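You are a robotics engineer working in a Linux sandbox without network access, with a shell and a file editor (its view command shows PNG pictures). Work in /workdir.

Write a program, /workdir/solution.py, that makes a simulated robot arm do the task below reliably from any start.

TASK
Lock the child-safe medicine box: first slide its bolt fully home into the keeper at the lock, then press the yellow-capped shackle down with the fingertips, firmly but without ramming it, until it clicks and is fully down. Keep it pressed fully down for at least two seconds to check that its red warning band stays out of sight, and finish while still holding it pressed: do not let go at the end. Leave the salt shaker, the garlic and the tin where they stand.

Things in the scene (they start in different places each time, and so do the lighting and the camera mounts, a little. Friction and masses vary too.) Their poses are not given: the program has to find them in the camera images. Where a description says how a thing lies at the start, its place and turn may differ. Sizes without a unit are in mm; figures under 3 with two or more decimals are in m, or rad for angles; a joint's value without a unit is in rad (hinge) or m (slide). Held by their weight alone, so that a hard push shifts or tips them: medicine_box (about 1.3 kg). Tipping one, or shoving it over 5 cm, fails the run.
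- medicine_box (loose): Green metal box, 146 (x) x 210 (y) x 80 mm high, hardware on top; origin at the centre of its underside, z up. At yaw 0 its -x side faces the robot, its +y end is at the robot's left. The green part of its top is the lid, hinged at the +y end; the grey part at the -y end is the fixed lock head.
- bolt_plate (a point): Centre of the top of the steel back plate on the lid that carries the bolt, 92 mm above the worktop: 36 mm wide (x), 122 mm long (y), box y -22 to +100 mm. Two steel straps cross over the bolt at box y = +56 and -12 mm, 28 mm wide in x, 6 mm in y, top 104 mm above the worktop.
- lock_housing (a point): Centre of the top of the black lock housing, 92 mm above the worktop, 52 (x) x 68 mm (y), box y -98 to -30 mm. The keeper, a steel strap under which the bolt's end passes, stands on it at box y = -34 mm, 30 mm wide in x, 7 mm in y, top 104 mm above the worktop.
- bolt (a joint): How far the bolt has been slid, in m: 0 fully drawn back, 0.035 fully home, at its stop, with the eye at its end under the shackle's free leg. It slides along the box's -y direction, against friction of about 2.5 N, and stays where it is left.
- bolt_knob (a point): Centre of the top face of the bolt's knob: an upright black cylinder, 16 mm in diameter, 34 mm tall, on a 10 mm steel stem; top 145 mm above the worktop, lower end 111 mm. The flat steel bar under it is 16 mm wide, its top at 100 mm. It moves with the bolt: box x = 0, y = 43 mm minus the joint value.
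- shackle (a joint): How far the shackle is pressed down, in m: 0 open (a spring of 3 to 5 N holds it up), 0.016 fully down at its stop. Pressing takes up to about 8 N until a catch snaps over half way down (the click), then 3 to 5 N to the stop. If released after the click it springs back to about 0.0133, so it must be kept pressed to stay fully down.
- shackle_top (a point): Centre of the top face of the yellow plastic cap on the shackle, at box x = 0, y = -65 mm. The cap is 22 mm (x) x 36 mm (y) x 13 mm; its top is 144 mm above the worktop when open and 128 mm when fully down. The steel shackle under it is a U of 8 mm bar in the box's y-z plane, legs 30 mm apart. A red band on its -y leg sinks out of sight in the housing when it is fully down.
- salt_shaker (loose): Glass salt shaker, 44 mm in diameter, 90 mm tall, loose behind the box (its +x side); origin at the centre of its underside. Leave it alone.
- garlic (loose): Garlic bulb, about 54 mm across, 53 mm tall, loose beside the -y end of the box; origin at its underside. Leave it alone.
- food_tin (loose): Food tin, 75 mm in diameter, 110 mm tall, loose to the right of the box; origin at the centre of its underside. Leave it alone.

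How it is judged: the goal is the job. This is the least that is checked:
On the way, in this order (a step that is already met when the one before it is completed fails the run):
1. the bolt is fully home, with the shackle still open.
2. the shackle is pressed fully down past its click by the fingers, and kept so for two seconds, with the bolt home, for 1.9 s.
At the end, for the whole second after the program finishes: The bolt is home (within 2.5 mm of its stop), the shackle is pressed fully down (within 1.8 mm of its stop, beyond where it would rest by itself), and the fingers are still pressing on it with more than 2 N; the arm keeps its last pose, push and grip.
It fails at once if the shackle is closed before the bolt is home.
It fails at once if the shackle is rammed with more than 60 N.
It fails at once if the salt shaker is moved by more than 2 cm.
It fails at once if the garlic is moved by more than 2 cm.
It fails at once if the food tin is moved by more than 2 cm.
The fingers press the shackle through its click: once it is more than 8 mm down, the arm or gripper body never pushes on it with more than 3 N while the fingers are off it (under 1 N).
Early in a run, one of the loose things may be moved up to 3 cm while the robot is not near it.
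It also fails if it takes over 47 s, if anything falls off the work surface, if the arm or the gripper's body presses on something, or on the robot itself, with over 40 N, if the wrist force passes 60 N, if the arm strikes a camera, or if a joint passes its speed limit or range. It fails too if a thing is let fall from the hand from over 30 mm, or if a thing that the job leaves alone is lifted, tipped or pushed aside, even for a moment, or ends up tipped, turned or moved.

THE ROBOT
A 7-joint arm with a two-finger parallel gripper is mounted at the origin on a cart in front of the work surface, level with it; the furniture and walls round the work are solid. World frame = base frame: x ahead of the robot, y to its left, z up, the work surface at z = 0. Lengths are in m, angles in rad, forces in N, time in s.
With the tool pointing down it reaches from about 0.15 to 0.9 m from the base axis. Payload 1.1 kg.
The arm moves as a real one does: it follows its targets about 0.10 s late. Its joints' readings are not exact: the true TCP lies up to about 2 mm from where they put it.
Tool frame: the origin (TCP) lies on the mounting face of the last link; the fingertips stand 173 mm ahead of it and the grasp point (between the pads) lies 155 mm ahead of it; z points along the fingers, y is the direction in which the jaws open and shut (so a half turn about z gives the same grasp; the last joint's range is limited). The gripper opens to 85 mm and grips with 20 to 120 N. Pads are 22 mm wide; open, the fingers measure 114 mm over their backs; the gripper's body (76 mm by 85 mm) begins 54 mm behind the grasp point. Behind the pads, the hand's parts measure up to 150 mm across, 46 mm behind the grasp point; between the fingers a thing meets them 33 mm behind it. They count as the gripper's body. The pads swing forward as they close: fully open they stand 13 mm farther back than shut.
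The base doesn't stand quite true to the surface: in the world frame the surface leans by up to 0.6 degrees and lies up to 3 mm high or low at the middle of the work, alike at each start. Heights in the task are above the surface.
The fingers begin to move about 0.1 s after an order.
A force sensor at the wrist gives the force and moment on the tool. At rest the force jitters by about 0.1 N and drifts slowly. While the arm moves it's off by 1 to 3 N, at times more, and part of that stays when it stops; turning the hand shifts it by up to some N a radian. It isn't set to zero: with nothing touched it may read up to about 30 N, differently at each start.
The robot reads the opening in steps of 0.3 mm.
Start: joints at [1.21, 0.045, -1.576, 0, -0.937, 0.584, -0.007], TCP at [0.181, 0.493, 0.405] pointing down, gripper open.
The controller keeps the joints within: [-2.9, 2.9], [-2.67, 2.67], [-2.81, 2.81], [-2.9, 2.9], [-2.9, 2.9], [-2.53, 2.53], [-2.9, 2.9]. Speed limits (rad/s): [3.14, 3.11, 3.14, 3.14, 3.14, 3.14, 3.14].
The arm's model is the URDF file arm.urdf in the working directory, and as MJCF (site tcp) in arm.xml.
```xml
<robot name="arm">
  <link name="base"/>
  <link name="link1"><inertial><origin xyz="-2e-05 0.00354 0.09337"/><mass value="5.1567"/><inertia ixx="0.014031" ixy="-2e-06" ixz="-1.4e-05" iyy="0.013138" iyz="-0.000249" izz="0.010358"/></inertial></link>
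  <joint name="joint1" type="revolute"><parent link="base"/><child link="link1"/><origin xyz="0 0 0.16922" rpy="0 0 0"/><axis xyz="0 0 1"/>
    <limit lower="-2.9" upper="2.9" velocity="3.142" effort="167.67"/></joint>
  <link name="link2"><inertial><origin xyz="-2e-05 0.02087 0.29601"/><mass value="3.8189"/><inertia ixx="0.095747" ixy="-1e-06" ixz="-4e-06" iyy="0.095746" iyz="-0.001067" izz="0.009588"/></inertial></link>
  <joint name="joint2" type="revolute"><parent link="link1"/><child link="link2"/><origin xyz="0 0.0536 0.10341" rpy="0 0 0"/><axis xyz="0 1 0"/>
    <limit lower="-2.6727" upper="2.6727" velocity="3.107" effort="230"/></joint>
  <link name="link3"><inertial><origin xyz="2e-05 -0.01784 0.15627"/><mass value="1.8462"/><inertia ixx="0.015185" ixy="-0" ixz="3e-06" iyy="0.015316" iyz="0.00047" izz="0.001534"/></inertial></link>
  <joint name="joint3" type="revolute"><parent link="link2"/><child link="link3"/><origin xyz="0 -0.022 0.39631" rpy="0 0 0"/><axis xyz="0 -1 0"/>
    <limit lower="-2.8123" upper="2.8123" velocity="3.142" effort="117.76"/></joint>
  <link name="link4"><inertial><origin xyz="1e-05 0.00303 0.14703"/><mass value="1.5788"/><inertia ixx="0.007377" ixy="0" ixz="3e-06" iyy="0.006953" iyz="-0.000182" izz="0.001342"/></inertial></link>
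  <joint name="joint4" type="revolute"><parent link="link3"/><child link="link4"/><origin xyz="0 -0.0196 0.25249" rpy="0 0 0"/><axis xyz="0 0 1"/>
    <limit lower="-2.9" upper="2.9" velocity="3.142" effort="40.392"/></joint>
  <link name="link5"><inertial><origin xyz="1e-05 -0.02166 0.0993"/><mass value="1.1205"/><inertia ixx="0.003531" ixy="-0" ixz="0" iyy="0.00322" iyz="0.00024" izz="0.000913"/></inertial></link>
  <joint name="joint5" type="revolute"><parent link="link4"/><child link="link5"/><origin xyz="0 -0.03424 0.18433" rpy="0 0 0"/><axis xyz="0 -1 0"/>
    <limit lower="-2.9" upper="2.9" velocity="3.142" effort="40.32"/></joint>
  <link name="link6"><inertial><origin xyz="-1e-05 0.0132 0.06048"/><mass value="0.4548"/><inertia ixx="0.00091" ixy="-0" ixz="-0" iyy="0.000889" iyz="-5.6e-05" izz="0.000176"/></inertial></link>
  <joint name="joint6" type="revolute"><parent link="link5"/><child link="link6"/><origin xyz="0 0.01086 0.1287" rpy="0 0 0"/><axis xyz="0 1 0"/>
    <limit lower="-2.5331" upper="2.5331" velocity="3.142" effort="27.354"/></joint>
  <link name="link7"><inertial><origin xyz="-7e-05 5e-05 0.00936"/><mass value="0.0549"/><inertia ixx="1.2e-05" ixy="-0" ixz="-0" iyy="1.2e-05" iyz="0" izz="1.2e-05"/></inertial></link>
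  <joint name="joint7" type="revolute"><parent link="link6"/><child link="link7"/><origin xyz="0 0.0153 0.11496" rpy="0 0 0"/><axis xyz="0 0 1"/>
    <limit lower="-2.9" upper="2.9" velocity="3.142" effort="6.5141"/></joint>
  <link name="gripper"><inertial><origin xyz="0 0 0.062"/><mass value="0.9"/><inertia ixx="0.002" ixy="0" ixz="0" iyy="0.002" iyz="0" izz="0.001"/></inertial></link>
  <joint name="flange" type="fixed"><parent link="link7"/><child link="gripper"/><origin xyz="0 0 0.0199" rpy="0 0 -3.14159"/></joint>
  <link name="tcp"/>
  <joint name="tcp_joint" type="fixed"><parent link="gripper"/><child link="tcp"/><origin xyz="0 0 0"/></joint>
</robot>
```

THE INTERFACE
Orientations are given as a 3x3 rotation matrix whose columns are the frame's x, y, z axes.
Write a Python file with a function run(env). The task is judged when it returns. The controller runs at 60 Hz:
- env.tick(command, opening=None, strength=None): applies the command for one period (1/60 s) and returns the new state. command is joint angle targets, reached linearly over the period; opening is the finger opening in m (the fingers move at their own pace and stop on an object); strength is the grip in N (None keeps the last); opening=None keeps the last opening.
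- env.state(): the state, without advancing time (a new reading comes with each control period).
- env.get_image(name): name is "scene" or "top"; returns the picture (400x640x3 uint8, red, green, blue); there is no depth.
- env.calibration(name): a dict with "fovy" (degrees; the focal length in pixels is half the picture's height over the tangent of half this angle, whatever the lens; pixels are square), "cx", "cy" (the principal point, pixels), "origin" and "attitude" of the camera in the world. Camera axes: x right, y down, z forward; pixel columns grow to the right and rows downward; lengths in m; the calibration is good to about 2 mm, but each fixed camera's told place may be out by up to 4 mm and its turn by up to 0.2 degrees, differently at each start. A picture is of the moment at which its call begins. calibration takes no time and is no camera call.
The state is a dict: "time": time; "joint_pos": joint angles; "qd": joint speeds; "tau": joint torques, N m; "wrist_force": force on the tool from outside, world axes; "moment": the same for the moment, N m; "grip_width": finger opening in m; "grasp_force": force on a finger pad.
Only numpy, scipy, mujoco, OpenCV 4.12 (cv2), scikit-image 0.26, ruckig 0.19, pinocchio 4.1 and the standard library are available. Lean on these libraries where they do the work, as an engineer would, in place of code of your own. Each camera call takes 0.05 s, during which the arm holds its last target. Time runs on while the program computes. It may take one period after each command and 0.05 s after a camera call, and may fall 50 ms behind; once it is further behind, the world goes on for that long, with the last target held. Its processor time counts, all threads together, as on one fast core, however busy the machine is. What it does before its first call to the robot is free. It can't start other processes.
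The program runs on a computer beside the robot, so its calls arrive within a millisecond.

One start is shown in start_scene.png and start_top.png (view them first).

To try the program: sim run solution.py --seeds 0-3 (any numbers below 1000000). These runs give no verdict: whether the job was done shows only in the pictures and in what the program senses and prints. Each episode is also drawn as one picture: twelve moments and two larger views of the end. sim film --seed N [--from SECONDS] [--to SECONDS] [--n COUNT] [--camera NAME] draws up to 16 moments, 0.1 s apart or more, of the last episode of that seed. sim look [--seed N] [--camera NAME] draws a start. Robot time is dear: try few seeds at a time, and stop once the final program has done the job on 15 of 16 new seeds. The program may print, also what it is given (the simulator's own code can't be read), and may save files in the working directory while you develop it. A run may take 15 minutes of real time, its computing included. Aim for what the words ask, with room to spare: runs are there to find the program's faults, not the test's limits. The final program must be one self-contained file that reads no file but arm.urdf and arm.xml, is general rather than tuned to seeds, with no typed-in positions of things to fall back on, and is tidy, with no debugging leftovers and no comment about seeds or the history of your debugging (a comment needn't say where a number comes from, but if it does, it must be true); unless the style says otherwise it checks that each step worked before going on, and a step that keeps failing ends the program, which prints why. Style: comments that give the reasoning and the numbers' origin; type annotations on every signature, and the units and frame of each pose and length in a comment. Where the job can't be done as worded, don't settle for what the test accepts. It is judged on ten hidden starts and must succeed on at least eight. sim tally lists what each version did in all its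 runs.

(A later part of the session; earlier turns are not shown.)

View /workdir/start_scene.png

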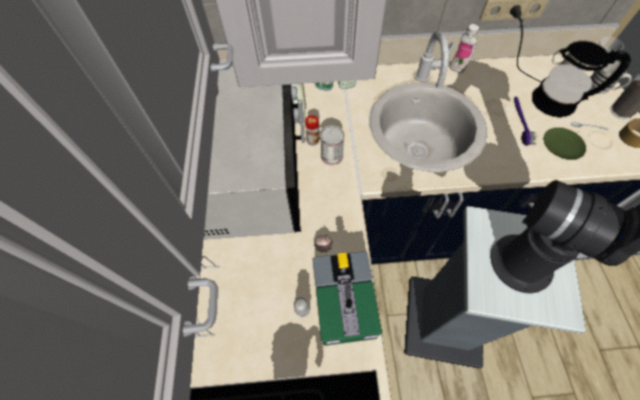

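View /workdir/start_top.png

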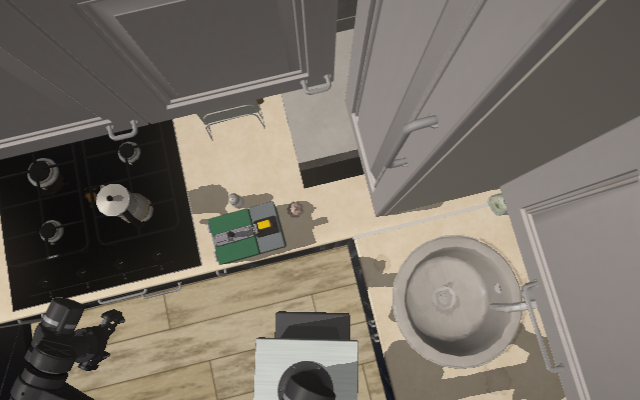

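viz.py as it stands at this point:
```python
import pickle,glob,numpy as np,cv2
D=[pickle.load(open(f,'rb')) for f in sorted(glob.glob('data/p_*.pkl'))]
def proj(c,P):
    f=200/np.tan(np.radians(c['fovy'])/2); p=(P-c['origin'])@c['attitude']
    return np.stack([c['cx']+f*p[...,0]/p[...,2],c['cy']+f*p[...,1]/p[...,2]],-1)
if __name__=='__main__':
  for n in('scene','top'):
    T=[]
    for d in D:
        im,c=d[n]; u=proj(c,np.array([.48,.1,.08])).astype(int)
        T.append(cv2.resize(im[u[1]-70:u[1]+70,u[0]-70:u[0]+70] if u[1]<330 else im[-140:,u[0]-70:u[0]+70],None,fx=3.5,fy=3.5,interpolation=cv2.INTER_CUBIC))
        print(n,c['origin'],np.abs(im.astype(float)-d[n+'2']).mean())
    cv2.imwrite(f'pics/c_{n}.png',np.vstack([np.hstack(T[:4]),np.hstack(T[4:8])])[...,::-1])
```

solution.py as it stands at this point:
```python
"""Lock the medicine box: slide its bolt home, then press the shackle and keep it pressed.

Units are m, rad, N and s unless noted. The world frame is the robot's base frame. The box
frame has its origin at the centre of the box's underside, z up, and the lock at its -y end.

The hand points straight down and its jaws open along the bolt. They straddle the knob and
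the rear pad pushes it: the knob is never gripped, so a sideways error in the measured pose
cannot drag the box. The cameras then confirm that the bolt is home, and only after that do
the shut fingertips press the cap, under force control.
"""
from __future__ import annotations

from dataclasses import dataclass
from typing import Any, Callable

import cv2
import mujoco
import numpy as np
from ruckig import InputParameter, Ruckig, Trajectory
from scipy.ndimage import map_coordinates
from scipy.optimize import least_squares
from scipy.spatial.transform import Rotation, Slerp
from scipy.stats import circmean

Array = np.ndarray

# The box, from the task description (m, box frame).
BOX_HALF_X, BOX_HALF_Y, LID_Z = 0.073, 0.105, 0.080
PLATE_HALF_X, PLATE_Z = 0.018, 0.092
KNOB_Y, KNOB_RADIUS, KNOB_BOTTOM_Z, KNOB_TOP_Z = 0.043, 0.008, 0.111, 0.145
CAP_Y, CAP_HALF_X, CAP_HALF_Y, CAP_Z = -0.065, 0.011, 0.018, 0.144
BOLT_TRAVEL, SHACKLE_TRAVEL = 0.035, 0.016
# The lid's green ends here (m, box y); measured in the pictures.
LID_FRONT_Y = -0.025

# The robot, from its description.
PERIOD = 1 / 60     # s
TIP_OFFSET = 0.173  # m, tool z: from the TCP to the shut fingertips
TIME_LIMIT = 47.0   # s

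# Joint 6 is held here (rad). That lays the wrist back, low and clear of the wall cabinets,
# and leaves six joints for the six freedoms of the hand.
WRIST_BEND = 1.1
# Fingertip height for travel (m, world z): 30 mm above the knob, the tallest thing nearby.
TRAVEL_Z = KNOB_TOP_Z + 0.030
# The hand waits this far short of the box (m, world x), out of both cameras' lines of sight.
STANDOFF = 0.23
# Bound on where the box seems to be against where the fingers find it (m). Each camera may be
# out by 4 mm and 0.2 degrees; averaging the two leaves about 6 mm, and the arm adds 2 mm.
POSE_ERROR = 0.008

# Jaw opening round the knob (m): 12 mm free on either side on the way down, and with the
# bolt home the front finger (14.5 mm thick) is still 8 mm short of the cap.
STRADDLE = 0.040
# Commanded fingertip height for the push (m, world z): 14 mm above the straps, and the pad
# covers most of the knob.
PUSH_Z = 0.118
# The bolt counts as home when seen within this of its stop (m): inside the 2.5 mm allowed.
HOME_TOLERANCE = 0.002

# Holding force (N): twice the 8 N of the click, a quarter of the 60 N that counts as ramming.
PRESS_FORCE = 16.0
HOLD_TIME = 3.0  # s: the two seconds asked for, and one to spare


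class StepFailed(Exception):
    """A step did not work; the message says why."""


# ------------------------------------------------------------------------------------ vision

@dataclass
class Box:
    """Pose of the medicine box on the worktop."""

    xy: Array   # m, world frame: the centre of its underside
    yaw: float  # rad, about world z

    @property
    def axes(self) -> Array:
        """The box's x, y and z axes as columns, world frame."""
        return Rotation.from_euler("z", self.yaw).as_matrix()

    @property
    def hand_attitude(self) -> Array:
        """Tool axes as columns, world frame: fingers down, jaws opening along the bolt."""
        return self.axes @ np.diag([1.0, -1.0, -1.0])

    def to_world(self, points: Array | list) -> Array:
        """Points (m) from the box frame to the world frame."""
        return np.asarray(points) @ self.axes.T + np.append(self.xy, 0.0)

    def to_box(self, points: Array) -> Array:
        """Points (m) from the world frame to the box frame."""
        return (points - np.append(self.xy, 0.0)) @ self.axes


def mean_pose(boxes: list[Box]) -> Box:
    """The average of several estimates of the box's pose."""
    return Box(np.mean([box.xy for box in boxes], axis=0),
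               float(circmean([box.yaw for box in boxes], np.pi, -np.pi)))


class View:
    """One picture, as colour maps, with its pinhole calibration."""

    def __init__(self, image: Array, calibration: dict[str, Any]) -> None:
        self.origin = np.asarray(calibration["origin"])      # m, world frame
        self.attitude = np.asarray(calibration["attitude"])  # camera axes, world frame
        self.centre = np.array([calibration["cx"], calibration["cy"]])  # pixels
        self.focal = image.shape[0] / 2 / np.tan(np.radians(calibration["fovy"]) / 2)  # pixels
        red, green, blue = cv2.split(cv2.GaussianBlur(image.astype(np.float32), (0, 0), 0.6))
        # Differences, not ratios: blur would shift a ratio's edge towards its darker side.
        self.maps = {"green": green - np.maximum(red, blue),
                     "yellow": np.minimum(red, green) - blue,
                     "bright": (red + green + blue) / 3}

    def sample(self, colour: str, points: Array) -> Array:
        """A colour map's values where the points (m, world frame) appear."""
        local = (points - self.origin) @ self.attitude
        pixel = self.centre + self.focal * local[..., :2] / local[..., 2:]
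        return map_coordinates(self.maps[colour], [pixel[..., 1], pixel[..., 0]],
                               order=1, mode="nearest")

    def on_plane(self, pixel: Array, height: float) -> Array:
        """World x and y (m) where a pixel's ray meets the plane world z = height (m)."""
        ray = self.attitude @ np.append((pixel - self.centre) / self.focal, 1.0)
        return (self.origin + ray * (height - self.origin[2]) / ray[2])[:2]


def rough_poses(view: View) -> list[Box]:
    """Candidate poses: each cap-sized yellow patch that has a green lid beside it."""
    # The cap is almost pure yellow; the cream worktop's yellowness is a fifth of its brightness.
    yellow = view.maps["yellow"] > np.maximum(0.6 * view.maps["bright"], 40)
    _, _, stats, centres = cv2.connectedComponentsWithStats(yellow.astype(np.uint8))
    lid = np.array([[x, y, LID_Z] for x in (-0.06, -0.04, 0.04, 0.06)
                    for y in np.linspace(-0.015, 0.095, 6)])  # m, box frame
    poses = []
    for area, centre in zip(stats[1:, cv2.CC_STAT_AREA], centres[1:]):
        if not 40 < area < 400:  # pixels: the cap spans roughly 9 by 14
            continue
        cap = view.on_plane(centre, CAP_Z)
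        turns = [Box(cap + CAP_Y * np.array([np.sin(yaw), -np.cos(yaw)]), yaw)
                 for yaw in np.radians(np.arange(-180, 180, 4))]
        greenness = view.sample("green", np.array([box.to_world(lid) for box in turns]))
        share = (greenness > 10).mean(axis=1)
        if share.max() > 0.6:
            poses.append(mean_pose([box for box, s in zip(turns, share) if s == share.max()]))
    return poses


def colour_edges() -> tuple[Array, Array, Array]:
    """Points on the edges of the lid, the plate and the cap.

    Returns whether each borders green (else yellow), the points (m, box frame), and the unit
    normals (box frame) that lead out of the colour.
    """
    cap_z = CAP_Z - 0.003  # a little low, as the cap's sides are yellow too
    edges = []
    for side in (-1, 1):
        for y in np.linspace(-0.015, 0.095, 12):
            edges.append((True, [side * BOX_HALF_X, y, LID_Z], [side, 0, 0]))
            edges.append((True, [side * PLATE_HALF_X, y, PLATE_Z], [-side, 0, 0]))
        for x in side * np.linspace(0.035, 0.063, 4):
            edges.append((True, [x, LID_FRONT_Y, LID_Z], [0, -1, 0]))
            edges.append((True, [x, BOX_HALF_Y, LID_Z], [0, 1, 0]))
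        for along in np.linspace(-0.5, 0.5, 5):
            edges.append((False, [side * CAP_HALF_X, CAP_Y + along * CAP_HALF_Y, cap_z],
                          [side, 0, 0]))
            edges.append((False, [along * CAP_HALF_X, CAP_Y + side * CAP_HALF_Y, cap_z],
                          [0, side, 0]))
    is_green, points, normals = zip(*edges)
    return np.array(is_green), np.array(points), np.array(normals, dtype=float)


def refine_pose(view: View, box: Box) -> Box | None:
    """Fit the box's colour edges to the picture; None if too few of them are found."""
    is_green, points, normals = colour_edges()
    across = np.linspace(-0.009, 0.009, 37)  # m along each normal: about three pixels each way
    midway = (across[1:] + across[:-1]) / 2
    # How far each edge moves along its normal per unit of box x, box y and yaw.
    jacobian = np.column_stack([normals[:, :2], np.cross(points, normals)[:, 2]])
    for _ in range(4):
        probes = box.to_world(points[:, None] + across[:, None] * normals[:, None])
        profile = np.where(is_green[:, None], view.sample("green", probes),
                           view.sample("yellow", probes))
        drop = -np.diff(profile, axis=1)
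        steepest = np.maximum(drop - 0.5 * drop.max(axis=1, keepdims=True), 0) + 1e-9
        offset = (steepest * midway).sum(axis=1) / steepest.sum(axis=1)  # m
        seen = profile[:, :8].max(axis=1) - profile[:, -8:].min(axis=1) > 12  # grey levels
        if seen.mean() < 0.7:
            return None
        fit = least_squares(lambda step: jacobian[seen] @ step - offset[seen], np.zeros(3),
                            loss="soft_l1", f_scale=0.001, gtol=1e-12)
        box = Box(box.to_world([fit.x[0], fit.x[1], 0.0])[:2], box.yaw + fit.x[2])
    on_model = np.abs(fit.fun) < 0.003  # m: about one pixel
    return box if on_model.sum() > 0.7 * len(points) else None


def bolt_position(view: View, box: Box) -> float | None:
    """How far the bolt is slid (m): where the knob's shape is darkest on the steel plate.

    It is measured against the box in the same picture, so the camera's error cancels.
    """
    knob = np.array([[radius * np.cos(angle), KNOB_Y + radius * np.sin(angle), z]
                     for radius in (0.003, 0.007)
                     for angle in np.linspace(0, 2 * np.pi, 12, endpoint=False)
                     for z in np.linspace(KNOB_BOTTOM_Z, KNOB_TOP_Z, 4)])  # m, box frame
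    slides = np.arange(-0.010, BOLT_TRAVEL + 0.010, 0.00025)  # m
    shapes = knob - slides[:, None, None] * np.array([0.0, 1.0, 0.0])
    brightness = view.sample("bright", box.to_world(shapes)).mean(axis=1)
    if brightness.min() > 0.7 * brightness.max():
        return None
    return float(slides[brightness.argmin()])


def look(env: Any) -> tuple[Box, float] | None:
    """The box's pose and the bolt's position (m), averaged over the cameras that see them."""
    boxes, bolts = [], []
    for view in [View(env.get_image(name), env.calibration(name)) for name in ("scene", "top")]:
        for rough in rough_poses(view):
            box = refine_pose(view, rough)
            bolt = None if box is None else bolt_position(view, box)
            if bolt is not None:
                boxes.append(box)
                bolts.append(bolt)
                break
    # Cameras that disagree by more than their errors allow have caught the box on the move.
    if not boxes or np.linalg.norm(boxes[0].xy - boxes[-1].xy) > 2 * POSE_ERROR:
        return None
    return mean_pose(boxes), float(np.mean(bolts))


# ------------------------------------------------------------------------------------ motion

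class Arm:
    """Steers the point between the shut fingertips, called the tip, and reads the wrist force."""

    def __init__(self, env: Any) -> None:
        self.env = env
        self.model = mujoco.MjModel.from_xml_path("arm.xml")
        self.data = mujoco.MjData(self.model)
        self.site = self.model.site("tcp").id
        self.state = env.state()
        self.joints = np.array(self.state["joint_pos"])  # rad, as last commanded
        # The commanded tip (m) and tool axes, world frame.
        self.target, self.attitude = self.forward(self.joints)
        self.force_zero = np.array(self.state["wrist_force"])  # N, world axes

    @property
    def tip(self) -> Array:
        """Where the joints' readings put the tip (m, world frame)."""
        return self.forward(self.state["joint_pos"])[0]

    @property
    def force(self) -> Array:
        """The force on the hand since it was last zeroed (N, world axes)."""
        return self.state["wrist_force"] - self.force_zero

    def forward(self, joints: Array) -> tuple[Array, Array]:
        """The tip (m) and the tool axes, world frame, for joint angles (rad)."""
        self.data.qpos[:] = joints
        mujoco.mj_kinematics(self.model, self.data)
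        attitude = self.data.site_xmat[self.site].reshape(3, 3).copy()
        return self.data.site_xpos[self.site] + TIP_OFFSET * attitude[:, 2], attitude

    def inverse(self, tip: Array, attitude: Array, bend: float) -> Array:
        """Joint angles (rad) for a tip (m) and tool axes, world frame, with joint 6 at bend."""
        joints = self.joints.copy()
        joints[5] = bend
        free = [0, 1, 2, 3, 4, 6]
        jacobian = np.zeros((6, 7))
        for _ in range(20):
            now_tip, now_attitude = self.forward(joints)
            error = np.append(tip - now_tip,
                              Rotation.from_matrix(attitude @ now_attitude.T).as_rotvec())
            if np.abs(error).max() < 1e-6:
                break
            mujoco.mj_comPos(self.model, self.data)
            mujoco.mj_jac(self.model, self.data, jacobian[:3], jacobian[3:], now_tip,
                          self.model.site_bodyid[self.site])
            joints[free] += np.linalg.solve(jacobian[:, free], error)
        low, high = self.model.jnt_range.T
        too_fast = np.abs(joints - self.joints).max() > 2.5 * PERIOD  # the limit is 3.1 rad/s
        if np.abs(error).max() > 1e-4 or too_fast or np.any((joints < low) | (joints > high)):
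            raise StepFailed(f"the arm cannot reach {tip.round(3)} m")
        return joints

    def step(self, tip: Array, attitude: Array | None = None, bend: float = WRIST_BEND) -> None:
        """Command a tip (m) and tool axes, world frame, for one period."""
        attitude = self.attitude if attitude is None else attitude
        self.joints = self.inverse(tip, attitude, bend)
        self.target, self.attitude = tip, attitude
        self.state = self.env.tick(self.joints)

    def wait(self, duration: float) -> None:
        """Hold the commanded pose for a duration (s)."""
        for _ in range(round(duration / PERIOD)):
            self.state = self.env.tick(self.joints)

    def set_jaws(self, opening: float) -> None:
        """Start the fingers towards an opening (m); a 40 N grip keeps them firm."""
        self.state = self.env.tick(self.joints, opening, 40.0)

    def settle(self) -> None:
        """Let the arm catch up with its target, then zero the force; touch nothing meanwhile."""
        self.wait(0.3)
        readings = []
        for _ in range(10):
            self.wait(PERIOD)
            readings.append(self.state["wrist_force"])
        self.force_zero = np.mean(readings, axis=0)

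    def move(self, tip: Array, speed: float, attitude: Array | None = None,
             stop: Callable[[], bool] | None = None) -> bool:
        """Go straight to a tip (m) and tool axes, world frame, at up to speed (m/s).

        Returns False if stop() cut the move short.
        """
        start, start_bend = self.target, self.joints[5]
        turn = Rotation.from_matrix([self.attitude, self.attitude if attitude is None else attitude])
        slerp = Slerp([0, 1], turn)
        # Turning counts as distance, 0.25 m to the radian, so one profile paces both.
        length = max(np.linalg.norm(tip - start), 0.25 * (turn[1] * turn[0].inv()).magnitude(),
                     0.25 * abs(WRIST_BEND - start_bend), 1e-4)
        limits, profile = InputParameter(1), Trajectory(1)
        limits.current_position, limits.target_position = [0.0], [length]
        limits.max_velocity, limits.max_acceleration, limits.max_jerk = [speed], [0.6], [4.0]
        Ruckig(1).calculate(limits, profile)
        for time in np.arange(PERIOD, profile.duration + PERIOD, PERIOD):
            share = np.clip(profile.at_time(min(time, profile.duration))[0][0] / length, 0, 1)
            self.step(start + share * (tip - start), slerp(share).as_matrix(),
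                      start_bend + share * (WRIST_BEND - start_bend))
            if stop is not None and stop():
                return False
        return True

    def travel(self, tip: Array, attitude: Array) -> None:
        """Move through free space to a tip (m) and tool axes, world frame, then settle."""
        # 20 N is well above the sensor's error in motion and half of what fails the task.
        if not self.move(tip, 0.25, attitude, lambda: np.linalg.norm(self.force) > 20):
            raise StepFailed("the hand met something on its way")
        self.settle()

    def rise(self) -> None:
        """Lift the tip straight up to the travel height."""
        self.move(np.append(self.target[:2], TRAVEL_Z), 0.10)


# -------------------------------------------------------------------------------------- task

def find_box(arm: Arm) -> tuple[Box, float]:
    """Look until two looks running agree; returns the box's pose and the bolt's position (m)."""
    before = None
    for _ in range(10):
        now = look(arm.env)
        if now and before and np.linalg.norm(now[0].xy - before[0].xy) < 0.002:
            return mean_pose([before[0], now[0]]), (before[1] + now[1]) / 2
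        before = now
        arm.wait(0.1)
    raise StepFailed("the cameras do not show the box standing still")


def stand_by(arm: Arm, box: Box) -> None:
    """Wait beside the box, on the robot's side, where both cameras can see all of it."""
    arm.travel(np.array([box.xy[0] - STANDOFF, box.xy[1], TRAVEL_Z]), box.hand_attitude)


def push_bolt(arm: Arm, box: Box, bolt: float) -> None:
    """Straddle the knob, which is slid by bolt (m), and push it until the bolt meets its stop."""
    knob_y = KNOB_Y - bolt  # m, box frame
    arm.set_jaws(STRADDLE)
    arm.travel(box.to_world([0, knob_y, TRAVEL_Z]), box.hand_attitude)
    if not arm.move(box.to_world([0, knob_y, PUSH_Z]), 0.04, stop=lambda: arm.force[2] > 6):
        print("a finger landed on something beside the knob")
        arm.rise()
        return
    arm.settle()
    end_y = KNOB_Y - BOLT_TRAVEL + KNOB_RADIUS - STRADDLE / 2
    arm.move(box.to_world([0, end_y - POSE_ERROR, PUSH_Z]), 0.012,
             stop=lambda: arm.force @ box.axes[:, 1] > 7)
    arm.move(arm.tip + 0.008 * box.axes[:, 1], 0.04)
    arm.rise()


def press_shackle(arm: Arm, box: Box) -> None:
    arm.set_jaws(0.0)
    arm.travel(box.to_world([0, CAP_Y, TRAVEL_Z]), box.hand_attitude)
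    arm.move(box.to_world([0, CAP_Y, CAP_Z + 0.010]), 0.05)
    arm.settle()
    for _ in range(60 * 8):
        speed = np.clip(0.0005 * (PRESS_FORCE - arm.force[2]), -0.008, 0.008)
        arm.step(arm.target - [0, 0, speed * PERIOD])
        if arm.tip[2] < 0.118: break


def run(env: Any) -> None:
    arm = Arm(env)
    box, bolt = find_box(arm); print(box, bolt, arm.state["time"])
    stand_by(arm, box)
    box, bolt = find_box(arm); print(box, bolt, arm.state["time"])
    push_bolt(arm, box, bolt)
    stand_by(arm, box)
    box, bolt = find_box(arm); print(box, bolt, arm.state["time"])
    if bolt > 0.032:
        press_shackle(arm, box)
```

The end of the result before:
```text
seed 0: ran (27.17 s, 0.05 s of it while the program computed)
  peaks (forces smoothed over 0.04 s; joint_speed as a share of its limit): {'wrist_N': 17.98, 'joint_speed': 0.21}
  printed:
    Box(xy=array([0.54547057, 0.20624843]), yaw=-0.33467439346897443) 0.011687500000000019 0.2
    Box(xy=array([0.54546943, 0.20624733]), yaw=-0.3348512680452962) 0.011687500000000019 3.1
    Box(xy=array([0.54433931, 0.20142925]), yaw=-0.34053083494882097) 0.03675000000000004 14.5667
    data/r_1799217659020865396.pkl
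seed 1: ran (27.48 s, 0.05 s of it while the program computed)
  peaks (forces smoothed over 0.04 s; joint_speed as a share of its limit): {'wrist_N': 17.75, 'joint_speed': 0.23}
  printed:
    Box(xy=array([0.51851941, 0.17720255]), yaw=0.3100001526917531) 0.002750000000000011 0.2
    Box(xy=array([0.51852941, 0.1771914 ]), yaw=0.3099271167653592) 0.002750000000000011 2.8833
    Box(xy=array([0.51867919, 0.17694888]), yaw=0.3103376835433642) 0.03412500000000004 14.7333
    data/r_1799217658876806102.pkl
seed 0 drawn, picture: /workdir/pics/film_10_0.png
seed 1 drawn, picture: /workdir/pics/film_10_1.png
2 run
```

```bash
cd /workdir; cat > plot.py <<'E'
import pickle,sys,glob,numpy as np,cv2,mujoco
m=mujoco.MjModel.from_xml_path('arm.xml'); d=mujoco.MjData(m)
def fk(q):
    d.qpos[:]=q; mujoco.mj_kinematics(m,d); R=d.site_xmat[0].reshape(3,3).copy(); return d.site_xpos[0]+.173*R[:,2],R
def load(f):
    L,I=pickle.load(open(f,'rb'))
    t=np.array([s['time'] for _,s in L]); P=np.array([fk(s['joint_pos'])[0] for _,s in L]); C=np.array([fk(c)[0] for c,_ in L]); F=np.array([s['wrist_force'] for _,s in L]); W=np.array([s['grip_width'] for _,s in L])
    R=np.array([fk(c)[1]@np.diag([1,-1,-1]) for c,_ in L])
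    return t,P,C,F,W,R,I
def panel(t,Y,title,w=1500,h=260):
    im=np.full((h,w,3),255,np.uint8); lo,hi=Y.min(),Y.max()+1e-9
    X=lambda x:60+(x-t[0])/(t[-1]-t[0])*(w-70); Z=lambda y:h-20-(y-lo)/(hi-lo)*(h-30)
    st=10**np.floor(np.log10((hi-lo)/3)); st*= 2 if (hi-lo)/st>14 else 1
    for y in np.arange(np.ceil(lo/st)*st,hi,st): cv2.line(im,(60,int(Z(y))),(w,int(Z(y))),(220,)*3); cv2.putText(im,'%g'%round(y,4),(0,int(Z(y))+4),0,.4,(0,0,0))
    for x in np.arange(np.ceil(t[0]),t[-1]): cv2.line(im,(int(X(x)),0),(int(X(x)),h-20),(220,)*3); cv2.putText(im,'%g'%x,(int(X(x)),h-5),0,.4,(0,0,0))
    for y,c in zip(Y.T,[(0,0,255),(0,160,0),(255,0,0)]): cv2.polylines(im,[np.c_[X(t),Z(y)].astype(np.int32)],False,c)
    cv2.putText(im,title,(70,15),0,.5,(0,0,0)); return im
if __name__=='__main__':
    out=[]
    for f in sorted(glob.glob('data/r_*'))[-int(sys.argv[1]):]:
        t,P,C,F,W,R,I=load(f); Rb=R[-1]
        k=t>3
        out+=[panel(t[k],((F-F[0])@Rb)[k],f+' F box'),panel(t[k],np.c_[np.clip((P-P[-1])@Rb[:,1],-.01,.13),P[:,2]-.1,W][k]*1e3,'y, z-100, width',h=200),panel(t[k],np.clip((C-P)@Rb*1e3,-2,2)[k],'cmd-act',h=130)]
    cv2.imwrite('pics/plot.png',np.vstack(out))
E
python3 plot.py 2
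```

View /workdir/pics/plot.png

View /workdir/pics/film_10_0.png

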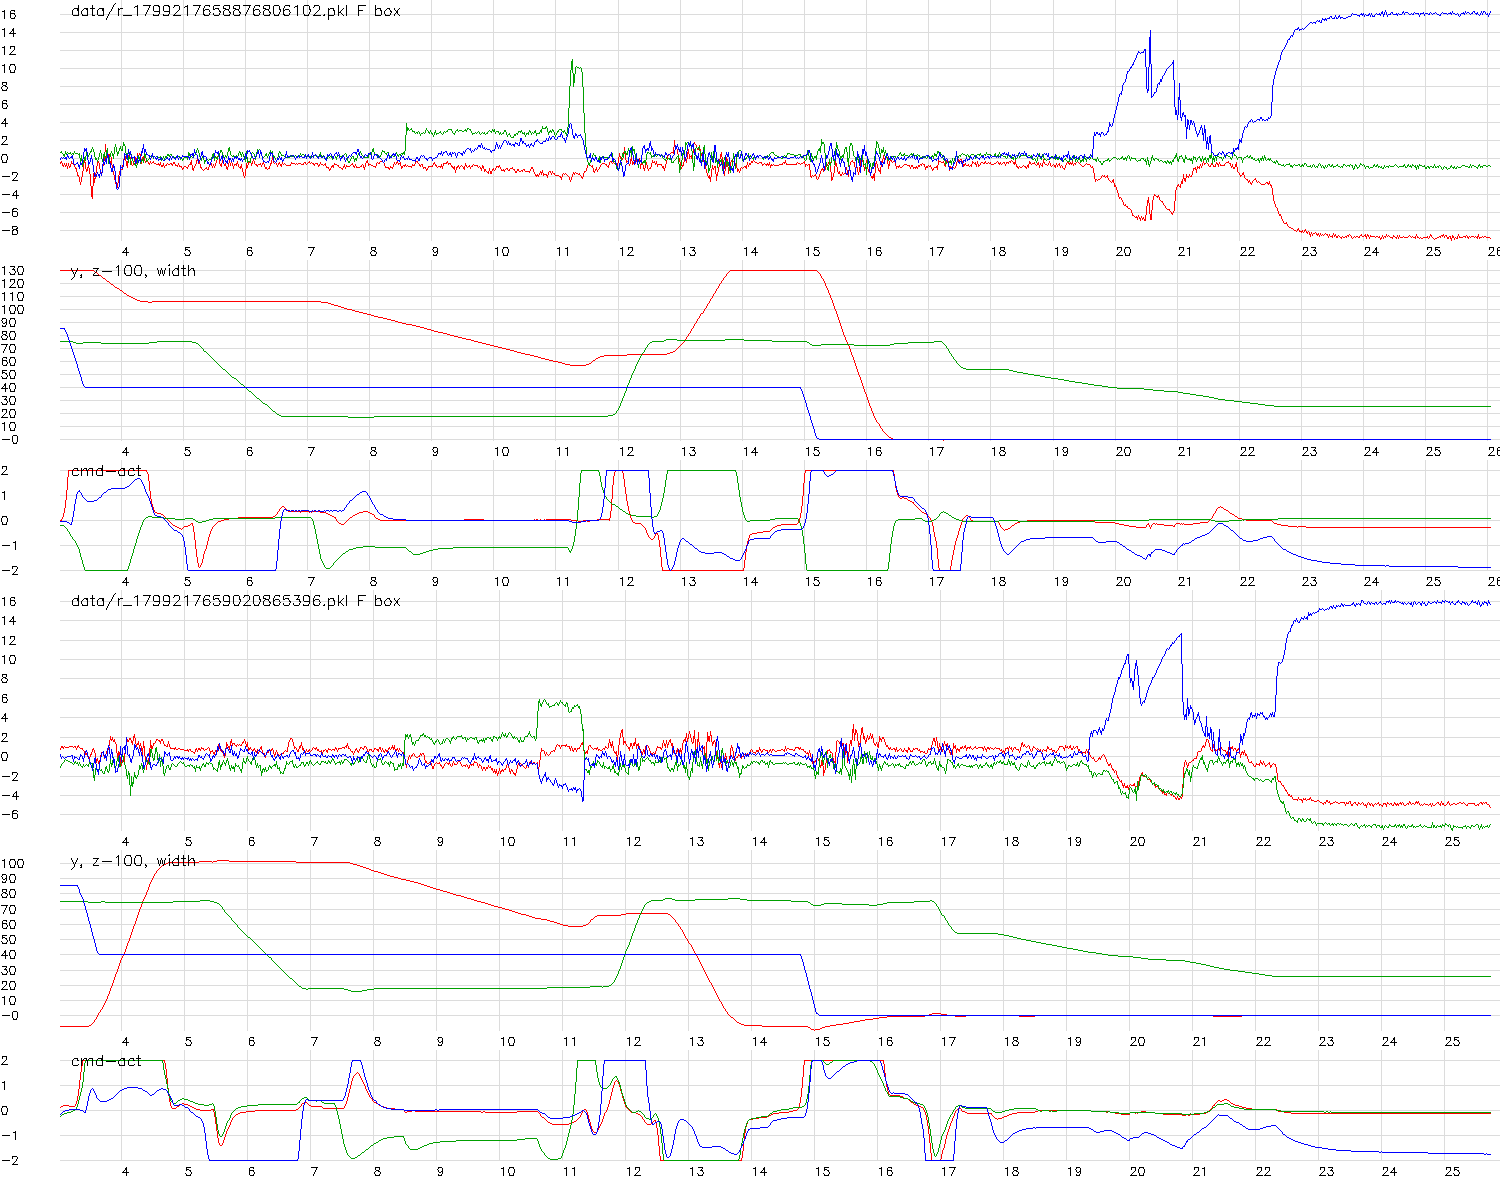

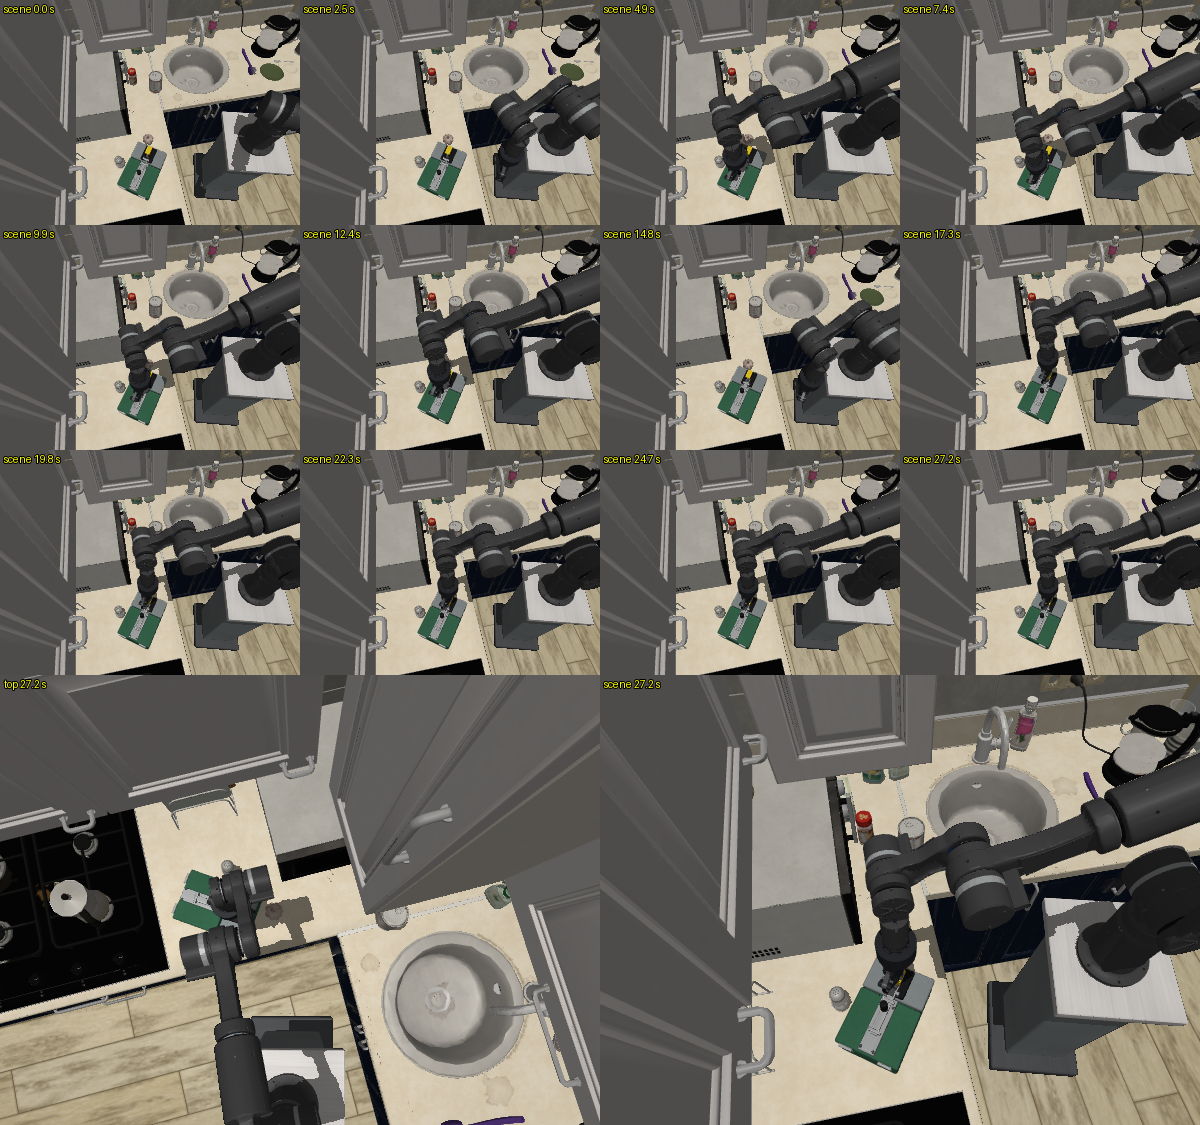

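```bash
cd /workdir; cat > an.py <<'E'
from plot import *
import solution as S
for f in sorted(glob.glob('data/r_*')):
    t,P,C,F,W,R,I=load(f)
    k=np.where(t>19.2)[0][:240:5]
    print([(round(float(P[i,2]*1e3),1),round(float(F[i,2]-F[k[0],2]),1)) for i in k])
    T=[]
    for n,tt,im,c in I[:2]+I[8:10]:
        v=S.View(im,c); b=S.refine_pose(v,S.rough_poses(v)[0]); print(n,tt,S.bolt_position(v,b))
        y,x=np.mgrid[-.11:.11:.0005,-.04:.04:.0005]
        T.append(v.sample('bright',b.to_world(np.stack([x,y,x*0+.128],-1))))
    T+= [cv2.resize(cv2.cvtColor(I[-1][2],cv2.COLOR_RGB2GRAY)[160:270,200:310],(440,440))]
    out=np.hstack(T) if 'out' not in dir() else np.vstack([out,np.hstack(T)])
cv2.imwrite('pics/k.png',out)
E
python3 an.py
```

View /workdir/pics/k.png

```text
[(145.3, 0.0), (144.7, -0.4), (144.0, -0.1), (143.3, -0.1), (142.7, -0.4), (142.0, -0.2), (141.6, 2.6), (141.1, 2.5), (140.5, 2.7), (139.9, 3.9), (139.5, 6.2), (139.3, 8.0), (139.1, 9.4), (139.0, 10.1), (138.9, 11.6), (138.8, 11.8), (138.4, 12.3), (137.9, 7.0), (137.5, 8.0), (137.3, 9.0), (137.1, 10.0), (136.8, 4.6), (136.2, 4.4), (135.6, 4.4), (135.0, 3.9), (134.3, 2.9), (133.7, 3.3), (133.1, 0.8), (132.3, 0.3), (131.5, 0.0), (130.7, 0.1), (130.2, 0.2), (129.7, -0.0), (129.3, 0.9), (128.8, 2.4), (128.4, 3.3), (127.9, 3.9), (127.3, 4.0), (126.7, 4.0), (126.2, 4.3), (125.8, 8.4), (125.8, 10.2), (125.7, 11.8), (125.7, 12.9), (125.7, 13.8), (125.7, 13.9), (125.7, 14.1), (125.7, 14.7)]
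scene 0.05 0.002750000000000011
top 0.1 0.002750000000000011
scene 14.5833 0.03425000000000004
top 14.6333 0.03400000000000004
[(142.9, 0.0), (142.2, -0.3), (141.6, 2.2), (141.2, 2.2), (140.6, 1.9), (140.0, 3.5), (139.6, 5.4), (139.3, 7.2), (139.1, 8.6), (138.9, 10.1), (138.5, 6.5), (138.2, 7.7), (137.7, 5.3), (137.2, 6.6), (137.0, 7.8), (136.8, 9.0), (136.6, 10.0), (136.5, 10.7), (136.5, 11.6), (136.4, 12.2), (135.9, 3.9), (135.2, 4.9), (134.5, 3.6), (133.9, 2.9), (133.2, 3.7), (132.4, 2.3), (131.6, -0.3), (131.0, -0.2), (130.3, -0.3), (129.8, -0.5), (129.3, 0.0), (128.8, 1.9), (128.4, 3.5), (127.9, 3.8), (127.4, 3.9), (126.9, 3.8), (126.3, 3.8), (125.8, 3.7), (125.6, 9.2), (125.6, 10.9), (125.6, 12.4), (125.6, 13.5), (125.6, 13.9), (125.6, 13.9), (125.5, 14.1), (125.5, 14.4), (125.5, 14.9), (125.5, 14.9)]
scene 0.05 0.010750000000000018
top 0.1 0.01250000000000002
scene 14.4167 0.03575000000000004
top 14.4667 0.03775000000000004
[ WARN:0@1.186] global loadsave.cpp:1063 imwrite_ Unsupported depth image for selected encoder is fallbacked to CV_8U.
```

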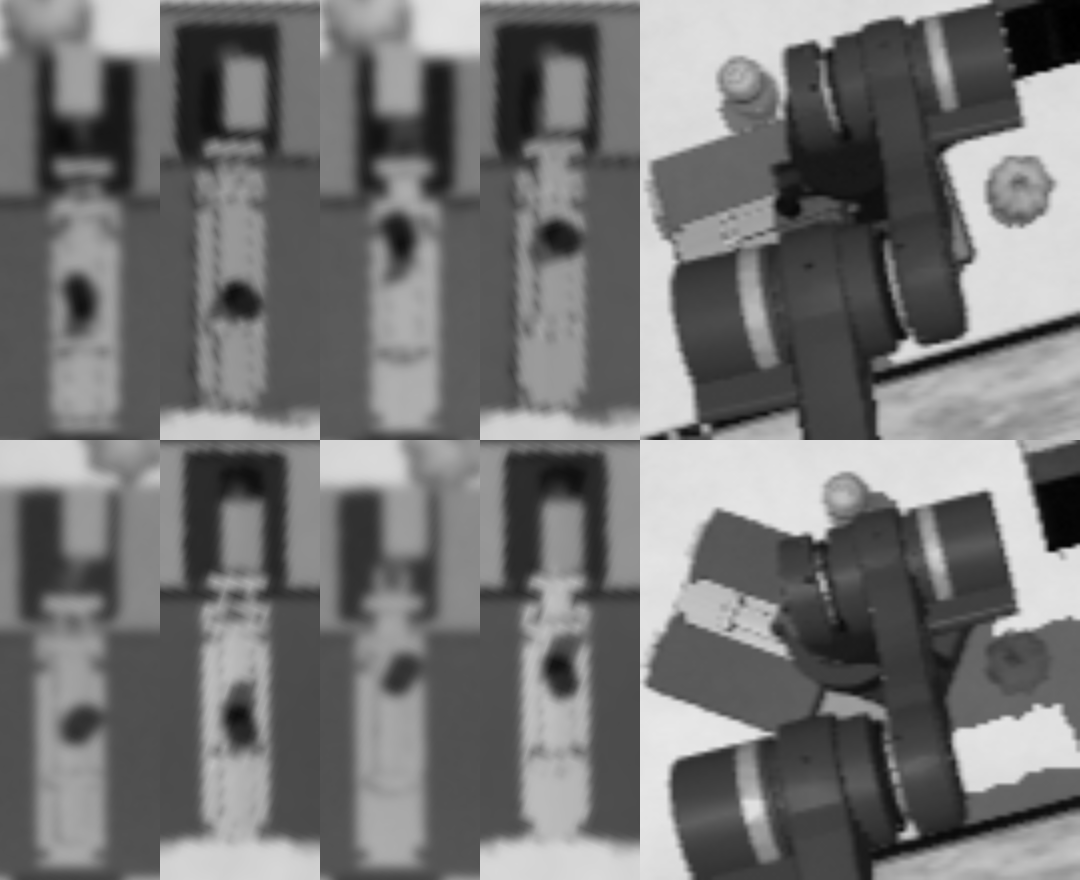

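```bash
cd /workdir; cat > edit.py <<'E'
s=open('solution.py').read()
s=s.replace('''BOX_HALF_X, BOX_HALF_Y, LID_Z = 0.073, 0.105, 0.080''','BOX_HALF_X, LID_Z = 0.073, 0.080')
s=s.replace('''# The lid's green ends here (m, box y); measured in the pictures.
LID_FRONT_Y = -0.025''','''# The two ends of the lid's green top (m, box y), measured in the pictures.
LID_FRONT_Y, LID_BACK_Y = -0.024, 0.103''').replace('[x, BOX_HALF_Y, LID_Z]','[x, LID_BACK_Y, LID_Z]')
s=s.replace('''    brightness = view.sample("bright", box.to_world(shapes)).mean(axis=1)
    if brightness.min() > 0.7 * brightness.max():
        return None
    return float(slides[brightness.argmin()])
''','''    brightness = view.sample("bright", box.to_world(shapes))
    black, steel = np.percentile(brightness, [2, 90])
    if black > 0.6 * steel:
        return None
    # The knob's shadow is mid-grey and would pull the match aside, so only near-black counts.
    darkness = np.maximum(black + 0.35 * (steel - black) - brightness, 0).mean(axis=1)
    return float(slides[darkness >= 0.95 * darkness.max()].mean())
''')
s=s.replace('''# The bolt counts as home when seen within this of its stop (m): inside the 2.5 mm allowed.
HOME_TOLERANCE = 0.002

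# Holding force (N): twice the 8 N of the click, a quarter of the 60 N that counts as ramming.
PRESS_FORCE = 16.0
HOLD_TIME = 3.0  # s: the two seconds asked for, and one to spare
''','''BOLT_FRICTION = 2.5  # N, from the task description
# A rise of this much over the sliding force is the bolt's stop (N). It has to be small, as the
# whole box can start to slide at about 6 N.
STOP_RISE = 1.5
# The bolt counts as home when it is seen within this of its stop (m); 2.5 mm is allowed.
HOME_TOLERANCE = 0.002

# Holding force (N): over twice the 8 N of the click, a third of the 60 N that is ramming.
PRESS_FORCE = 20.0
HOLD_TIME = 3.0  # s: the two seconds asked for, and one to spare

# Time (s) to allow for one try at each step; a try that could not finish is not begun.
PUSH_TIME, PRESS_TIME = 12.0, 14.0
''')
s=s.replace('''from dataclasses''','''from collections import deque
from dataclasses''')
s=s.replace('''        self.force_zero = np.array(self.state["wrist_force"])  # N, world axes

''','''        # Wrist forces (N, world axes): the last 0.1 s of readings, and the reading when free.
        self.readings = deque([self.state["wrist_force"]], maxlen=6)
        self.force_zero = np.array(self.state["wrist_force"])

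    @property
    def time_left(self) -> float:
        """Time (s) until the task's limit."""
        return TIME_LIMIT - self.state["time"]

''')
s=s.replace('''        """The force on the hand since it was last zeroed (N, world axes)."""
        return self.state["wrist_force"] - self.force_zero
''','''        """The force on the hand (N, world axes), zeroed and averaged over 0.1 s."""
        return np.mean(self.readings, axis=0) - self.force_zero
''')
a=s.index('    def step(self'); b=s.index('    def move(self')
s=s[:a]+'''    def tick(self, opening: float | None = None) -> None:
        """Send the joint targets, and a new jaw opening (m) if given, for one period."""
        self.state = self.env.tick(self.joints, opening, GRIP)
        self.readings.append(self.state["wrist_force"])

    def step(self, tip: Array, attitude: Array | None = None, bend: float = WRIST_BEND) -> None:
        """Command a tip (m) and tool axes, world frame, for one period."""
        attitude = self.attitude if attitude is None else attitude
        self.joints = self.inverse(tip, attitude, bend)
        self.target, self.attitude = tip, attitude
        self.tick()

    def wait(self, duration: float) -> None:
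        """Hold the commanded pose for a duration (s)."""
        for _ in range(round(duration / PERIOD)):
            self.tick()

    def settle(self) -> None:
        """Let the arm catch up with its target, then zero the force; nothing may be touched."""
        self.wait(0.35)
        self.force_zero = np.mean(self.readings, axis=0)

'''+s[b:]
s=s.replace('''# Fingertip height for travel''','''GRIP = 40.0  # N: keeps the fingers from giving way when they push
# Fingertip height for travel''')
a=s.index('def push_bolt')
s=s[:a]+'''def ready_over(arm: Arm, box: Box, y: float, opening: float) -> None:
    """Bring the hand above the point at box y (m) on the bolt's line, its jaws at opening (m)."""
    arm.tick(opening)
    arm.travel(box.to_world([0, y, TRAVEL_Z]), box.hand_attitude)
    if abs(arm.state["grip_width"] - opening) > 0.003:
        raise StepFailed(f"the jaws did not go to {opening * 1000:.0f} mm")


def push_bolt(arm: Arm, box: Box, bolt: float) -> None:
    """Straddle the knob, now slid by bolt (m), push it to its stop and lift the hand clear."""
    knob_y = KNOB_Y - bolt  # m, box frame
    ready_over(arm, box, knob_y, STRADDLE)
    # Slowly: should a finger land on the knob, the arm goes on for its 0.1 s of lag.
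    if not arm.move(box.to_world([0, knob_y, PUSH_Z]), 0.03, stop=lambda: arm.force[2] > 4):
        print("A finger landed on something on its way down beside the knob.")
        arm.rise()
        return
    arm.settle()

    backwards = box.axes[:, 1]  # world frame: the way the knob pushes back on the hand
    # Where the tip should be (m, box y) when the rear pad has brought the bolt home.
    home_y = KNOB_Y - BOLT_TRAVEL + KNOB_RADIUS - STRADDLE / 2
    sliding = deque([BOLT_FRICTION], maxlen=30)  # N: the last 0.5 s before the stop can come

    def resisted() -> bool:
        """Whether the push has met more than the bolt's friction."""
        force = arm.force @ backwards
        if box.to_box(arm.tip)[1] > home_y + POSE_ERROR:
            sliding.append(force)
            return force > 2.2 * BOLT_FRICTION  # too soon for the stop: something is in the way
        return force > max(np.median(sliding), BOLT_FRICTION) + STOP_RISE

    # At 12 mm/s, smoothing and lag carry the push only a millimetre or two past the stop.
    if arm.move(box.to_world([0, home_y - POSE_ERROR - 0.002, PUSH_Z]), 0.012, stop=resisted):
        print("The push ended without feeling the bolt's stop.")
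    # Back off before rising, or the pad would rub the knob and could draw the bolt back.
    arm.move(arm.target + 0.009 * backwards, 0.05)
    arm.rise()


def slide_bolt_home(arm: Arm, box: Box) -> Box:
    """Push the bolt until the cameras show it home; returns the box's pose after that."""
    pushed = False
    while True:
        # Always a fresh look from close by, as the box may have been moved since the last one.
        stand_by(arm, box)
        box, bolt = find_box(arm)
        if pushed and bolt > BOLT_TRAVEL - HOME_TOLERANCE:
            print(f"The bolt is home: seen at {bolt * 1000:.1f} mm.")
            return box
        if arm.time_left < PUSH_TIME + PRESS_TIME:
            raise StepFailed(f"the bolt is still at {bolt * 1000:.1f} mm, so the shackle stays open")
        push_bolt(arm, box, bolt)
        pushed = True


def press_step(arm: Arm) -> None:
    """One period of force control: bear down with the holding force and give way sideways."""
    force = arm.force
    # Against the stop the arm is a spring of about 9 N/mm (measured), so 0.4 mm/s per N
    # settles in about 0.3 s, slowly enough for its lag.
    down = np.clip(0.0004 * (PRESS_FORCE - force[2]), -0.007, 0.007)  # m/s
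    # The arm flexes sideways under load and would drag the cap; beyond 1 N of that, yield.
    drag = force[:2] - np.clip(force[:2], -1.0, 1.0)  # N, world x and y
    sideways = np.clip(0.0003 * drag, -0.002, 0.002)  # m/s
    arm.step(arm.target + PERIOD * np.append(sideways, -down))


def press_shackle(arm: Arm, box: Box) -> bool:
    """Press the cap through its click to its stop and hold it; returns whether that worked."""
    ready_over(arm, box, CAP_Y, 0.0)
    # The heights may be out by about 6 mm: the worktop's level and lean, and the arm's readings.
    arm.move(box.to_world([0, CAP_Y, CAP_Z + 0.008]), 0.05)
    arm.settle()

    touch_z = None  # m, world z of the tip when it met the cap
    while arm.force[2] < 0.85 * PRESS_FORCE:
        if arm.tip[2] < CAP_Z - SHACKLE_TRAVEL - 0.008 or arm.time_left < HOLD_TIME + 2:
            print("The fingertips did not find the shackle's stop.")
            return False
        press_step(arm)
        if touch_z is None and arm.force[2] > 1.5:  # half of the weakest spring
            touch_z = arm.tip[2]

    # The click comes half way down and the shackle rests at 13.3 mm by itself. Deeper than
    # that, only the stop can bear this force.
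    stop_z = arm.tip[2]
    depth = touch_z - stop_z
    if depth < SHACKLE_TRAVEL - 0.0025:
        print(f"The press stuck after {depth * 1000:.1f} mm.")
        return False

    # The hand and the cap hide the red band from both cameras. It is sunk for as long as the
    # shackle is on its stop, so that is what is watched: force kept up, tip not risen.
    for _ in range(round(HOLD_TIME / PERIOD)):
        press_step(arm)
        if arm.force[2] < 0.5 * PRESS_FORCE or arm.tip[2] > stop_z + 0.001:
            print("The shackle did not stay on its stop.")
            return False
    print(f"The shackle went down {depth * 1000:.1f} mm and is held with {arm.force[2]:.1f} N.")
    return True


def run(env: Any) -> None:
    """Lock the box. On success the arm is left pressing the shackle down."""
    arm = Arm(env)
    try:
        box, _ = find_box(arm)
        box = slide_bolt_home(arm, box)
        while not press_shackle(arm, box):
            arm.rise()
            if arm.time_left < PRESS_TIME + 3:  # s: the way out and a look come on top
                raise StepFailed("the shackle could not be held fully down in the time left")
            stand_by(arm, box)
            box, bolt = find_box(arm)
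            if bolt < BOLT_TRAVEL - HOME_TOLERANCE:
                raise StepFailed("the bolt is no longer home")
    except StepFailed as reason:
        print(f"Stopped: {reason}.")
'''
open('solution.py','w').write(s)
E
python3 edit.py; python3 an.py 2>/dev/null| grep -v '^\['; python3 - <<'E'
from viz import D
import solution as S
for d in D:
    o=[]
    for n in('scene','top'):
        v=S.View(*d[n]); b=S.refine_pose(v,S.rough_poses(v)[0]); o.append(round(S.bolt_position(v,b)*1e3,1))
    print(o)
E
```

```text
scene 0.05 0.0026250000000000106
top 0.1 0.0038750000000000125
scene 14.5833 0.03412500000000004
top 14.6333 0.03487500000000004
scene 0.05 0.010625000000000016
top 0.1 0.01337500000000002
scene 14.4167 0.03600000000000004
top 14.4667 0.03862500000000004
[2.6, 3.9]
[10.6, 13.4]
[-0.2, 4.1]
[10.1, 11.5]
[7.5, 10.3]
[-0.5, 3.1]
[11.8, 13.4]
[3.1, 6.6]
```

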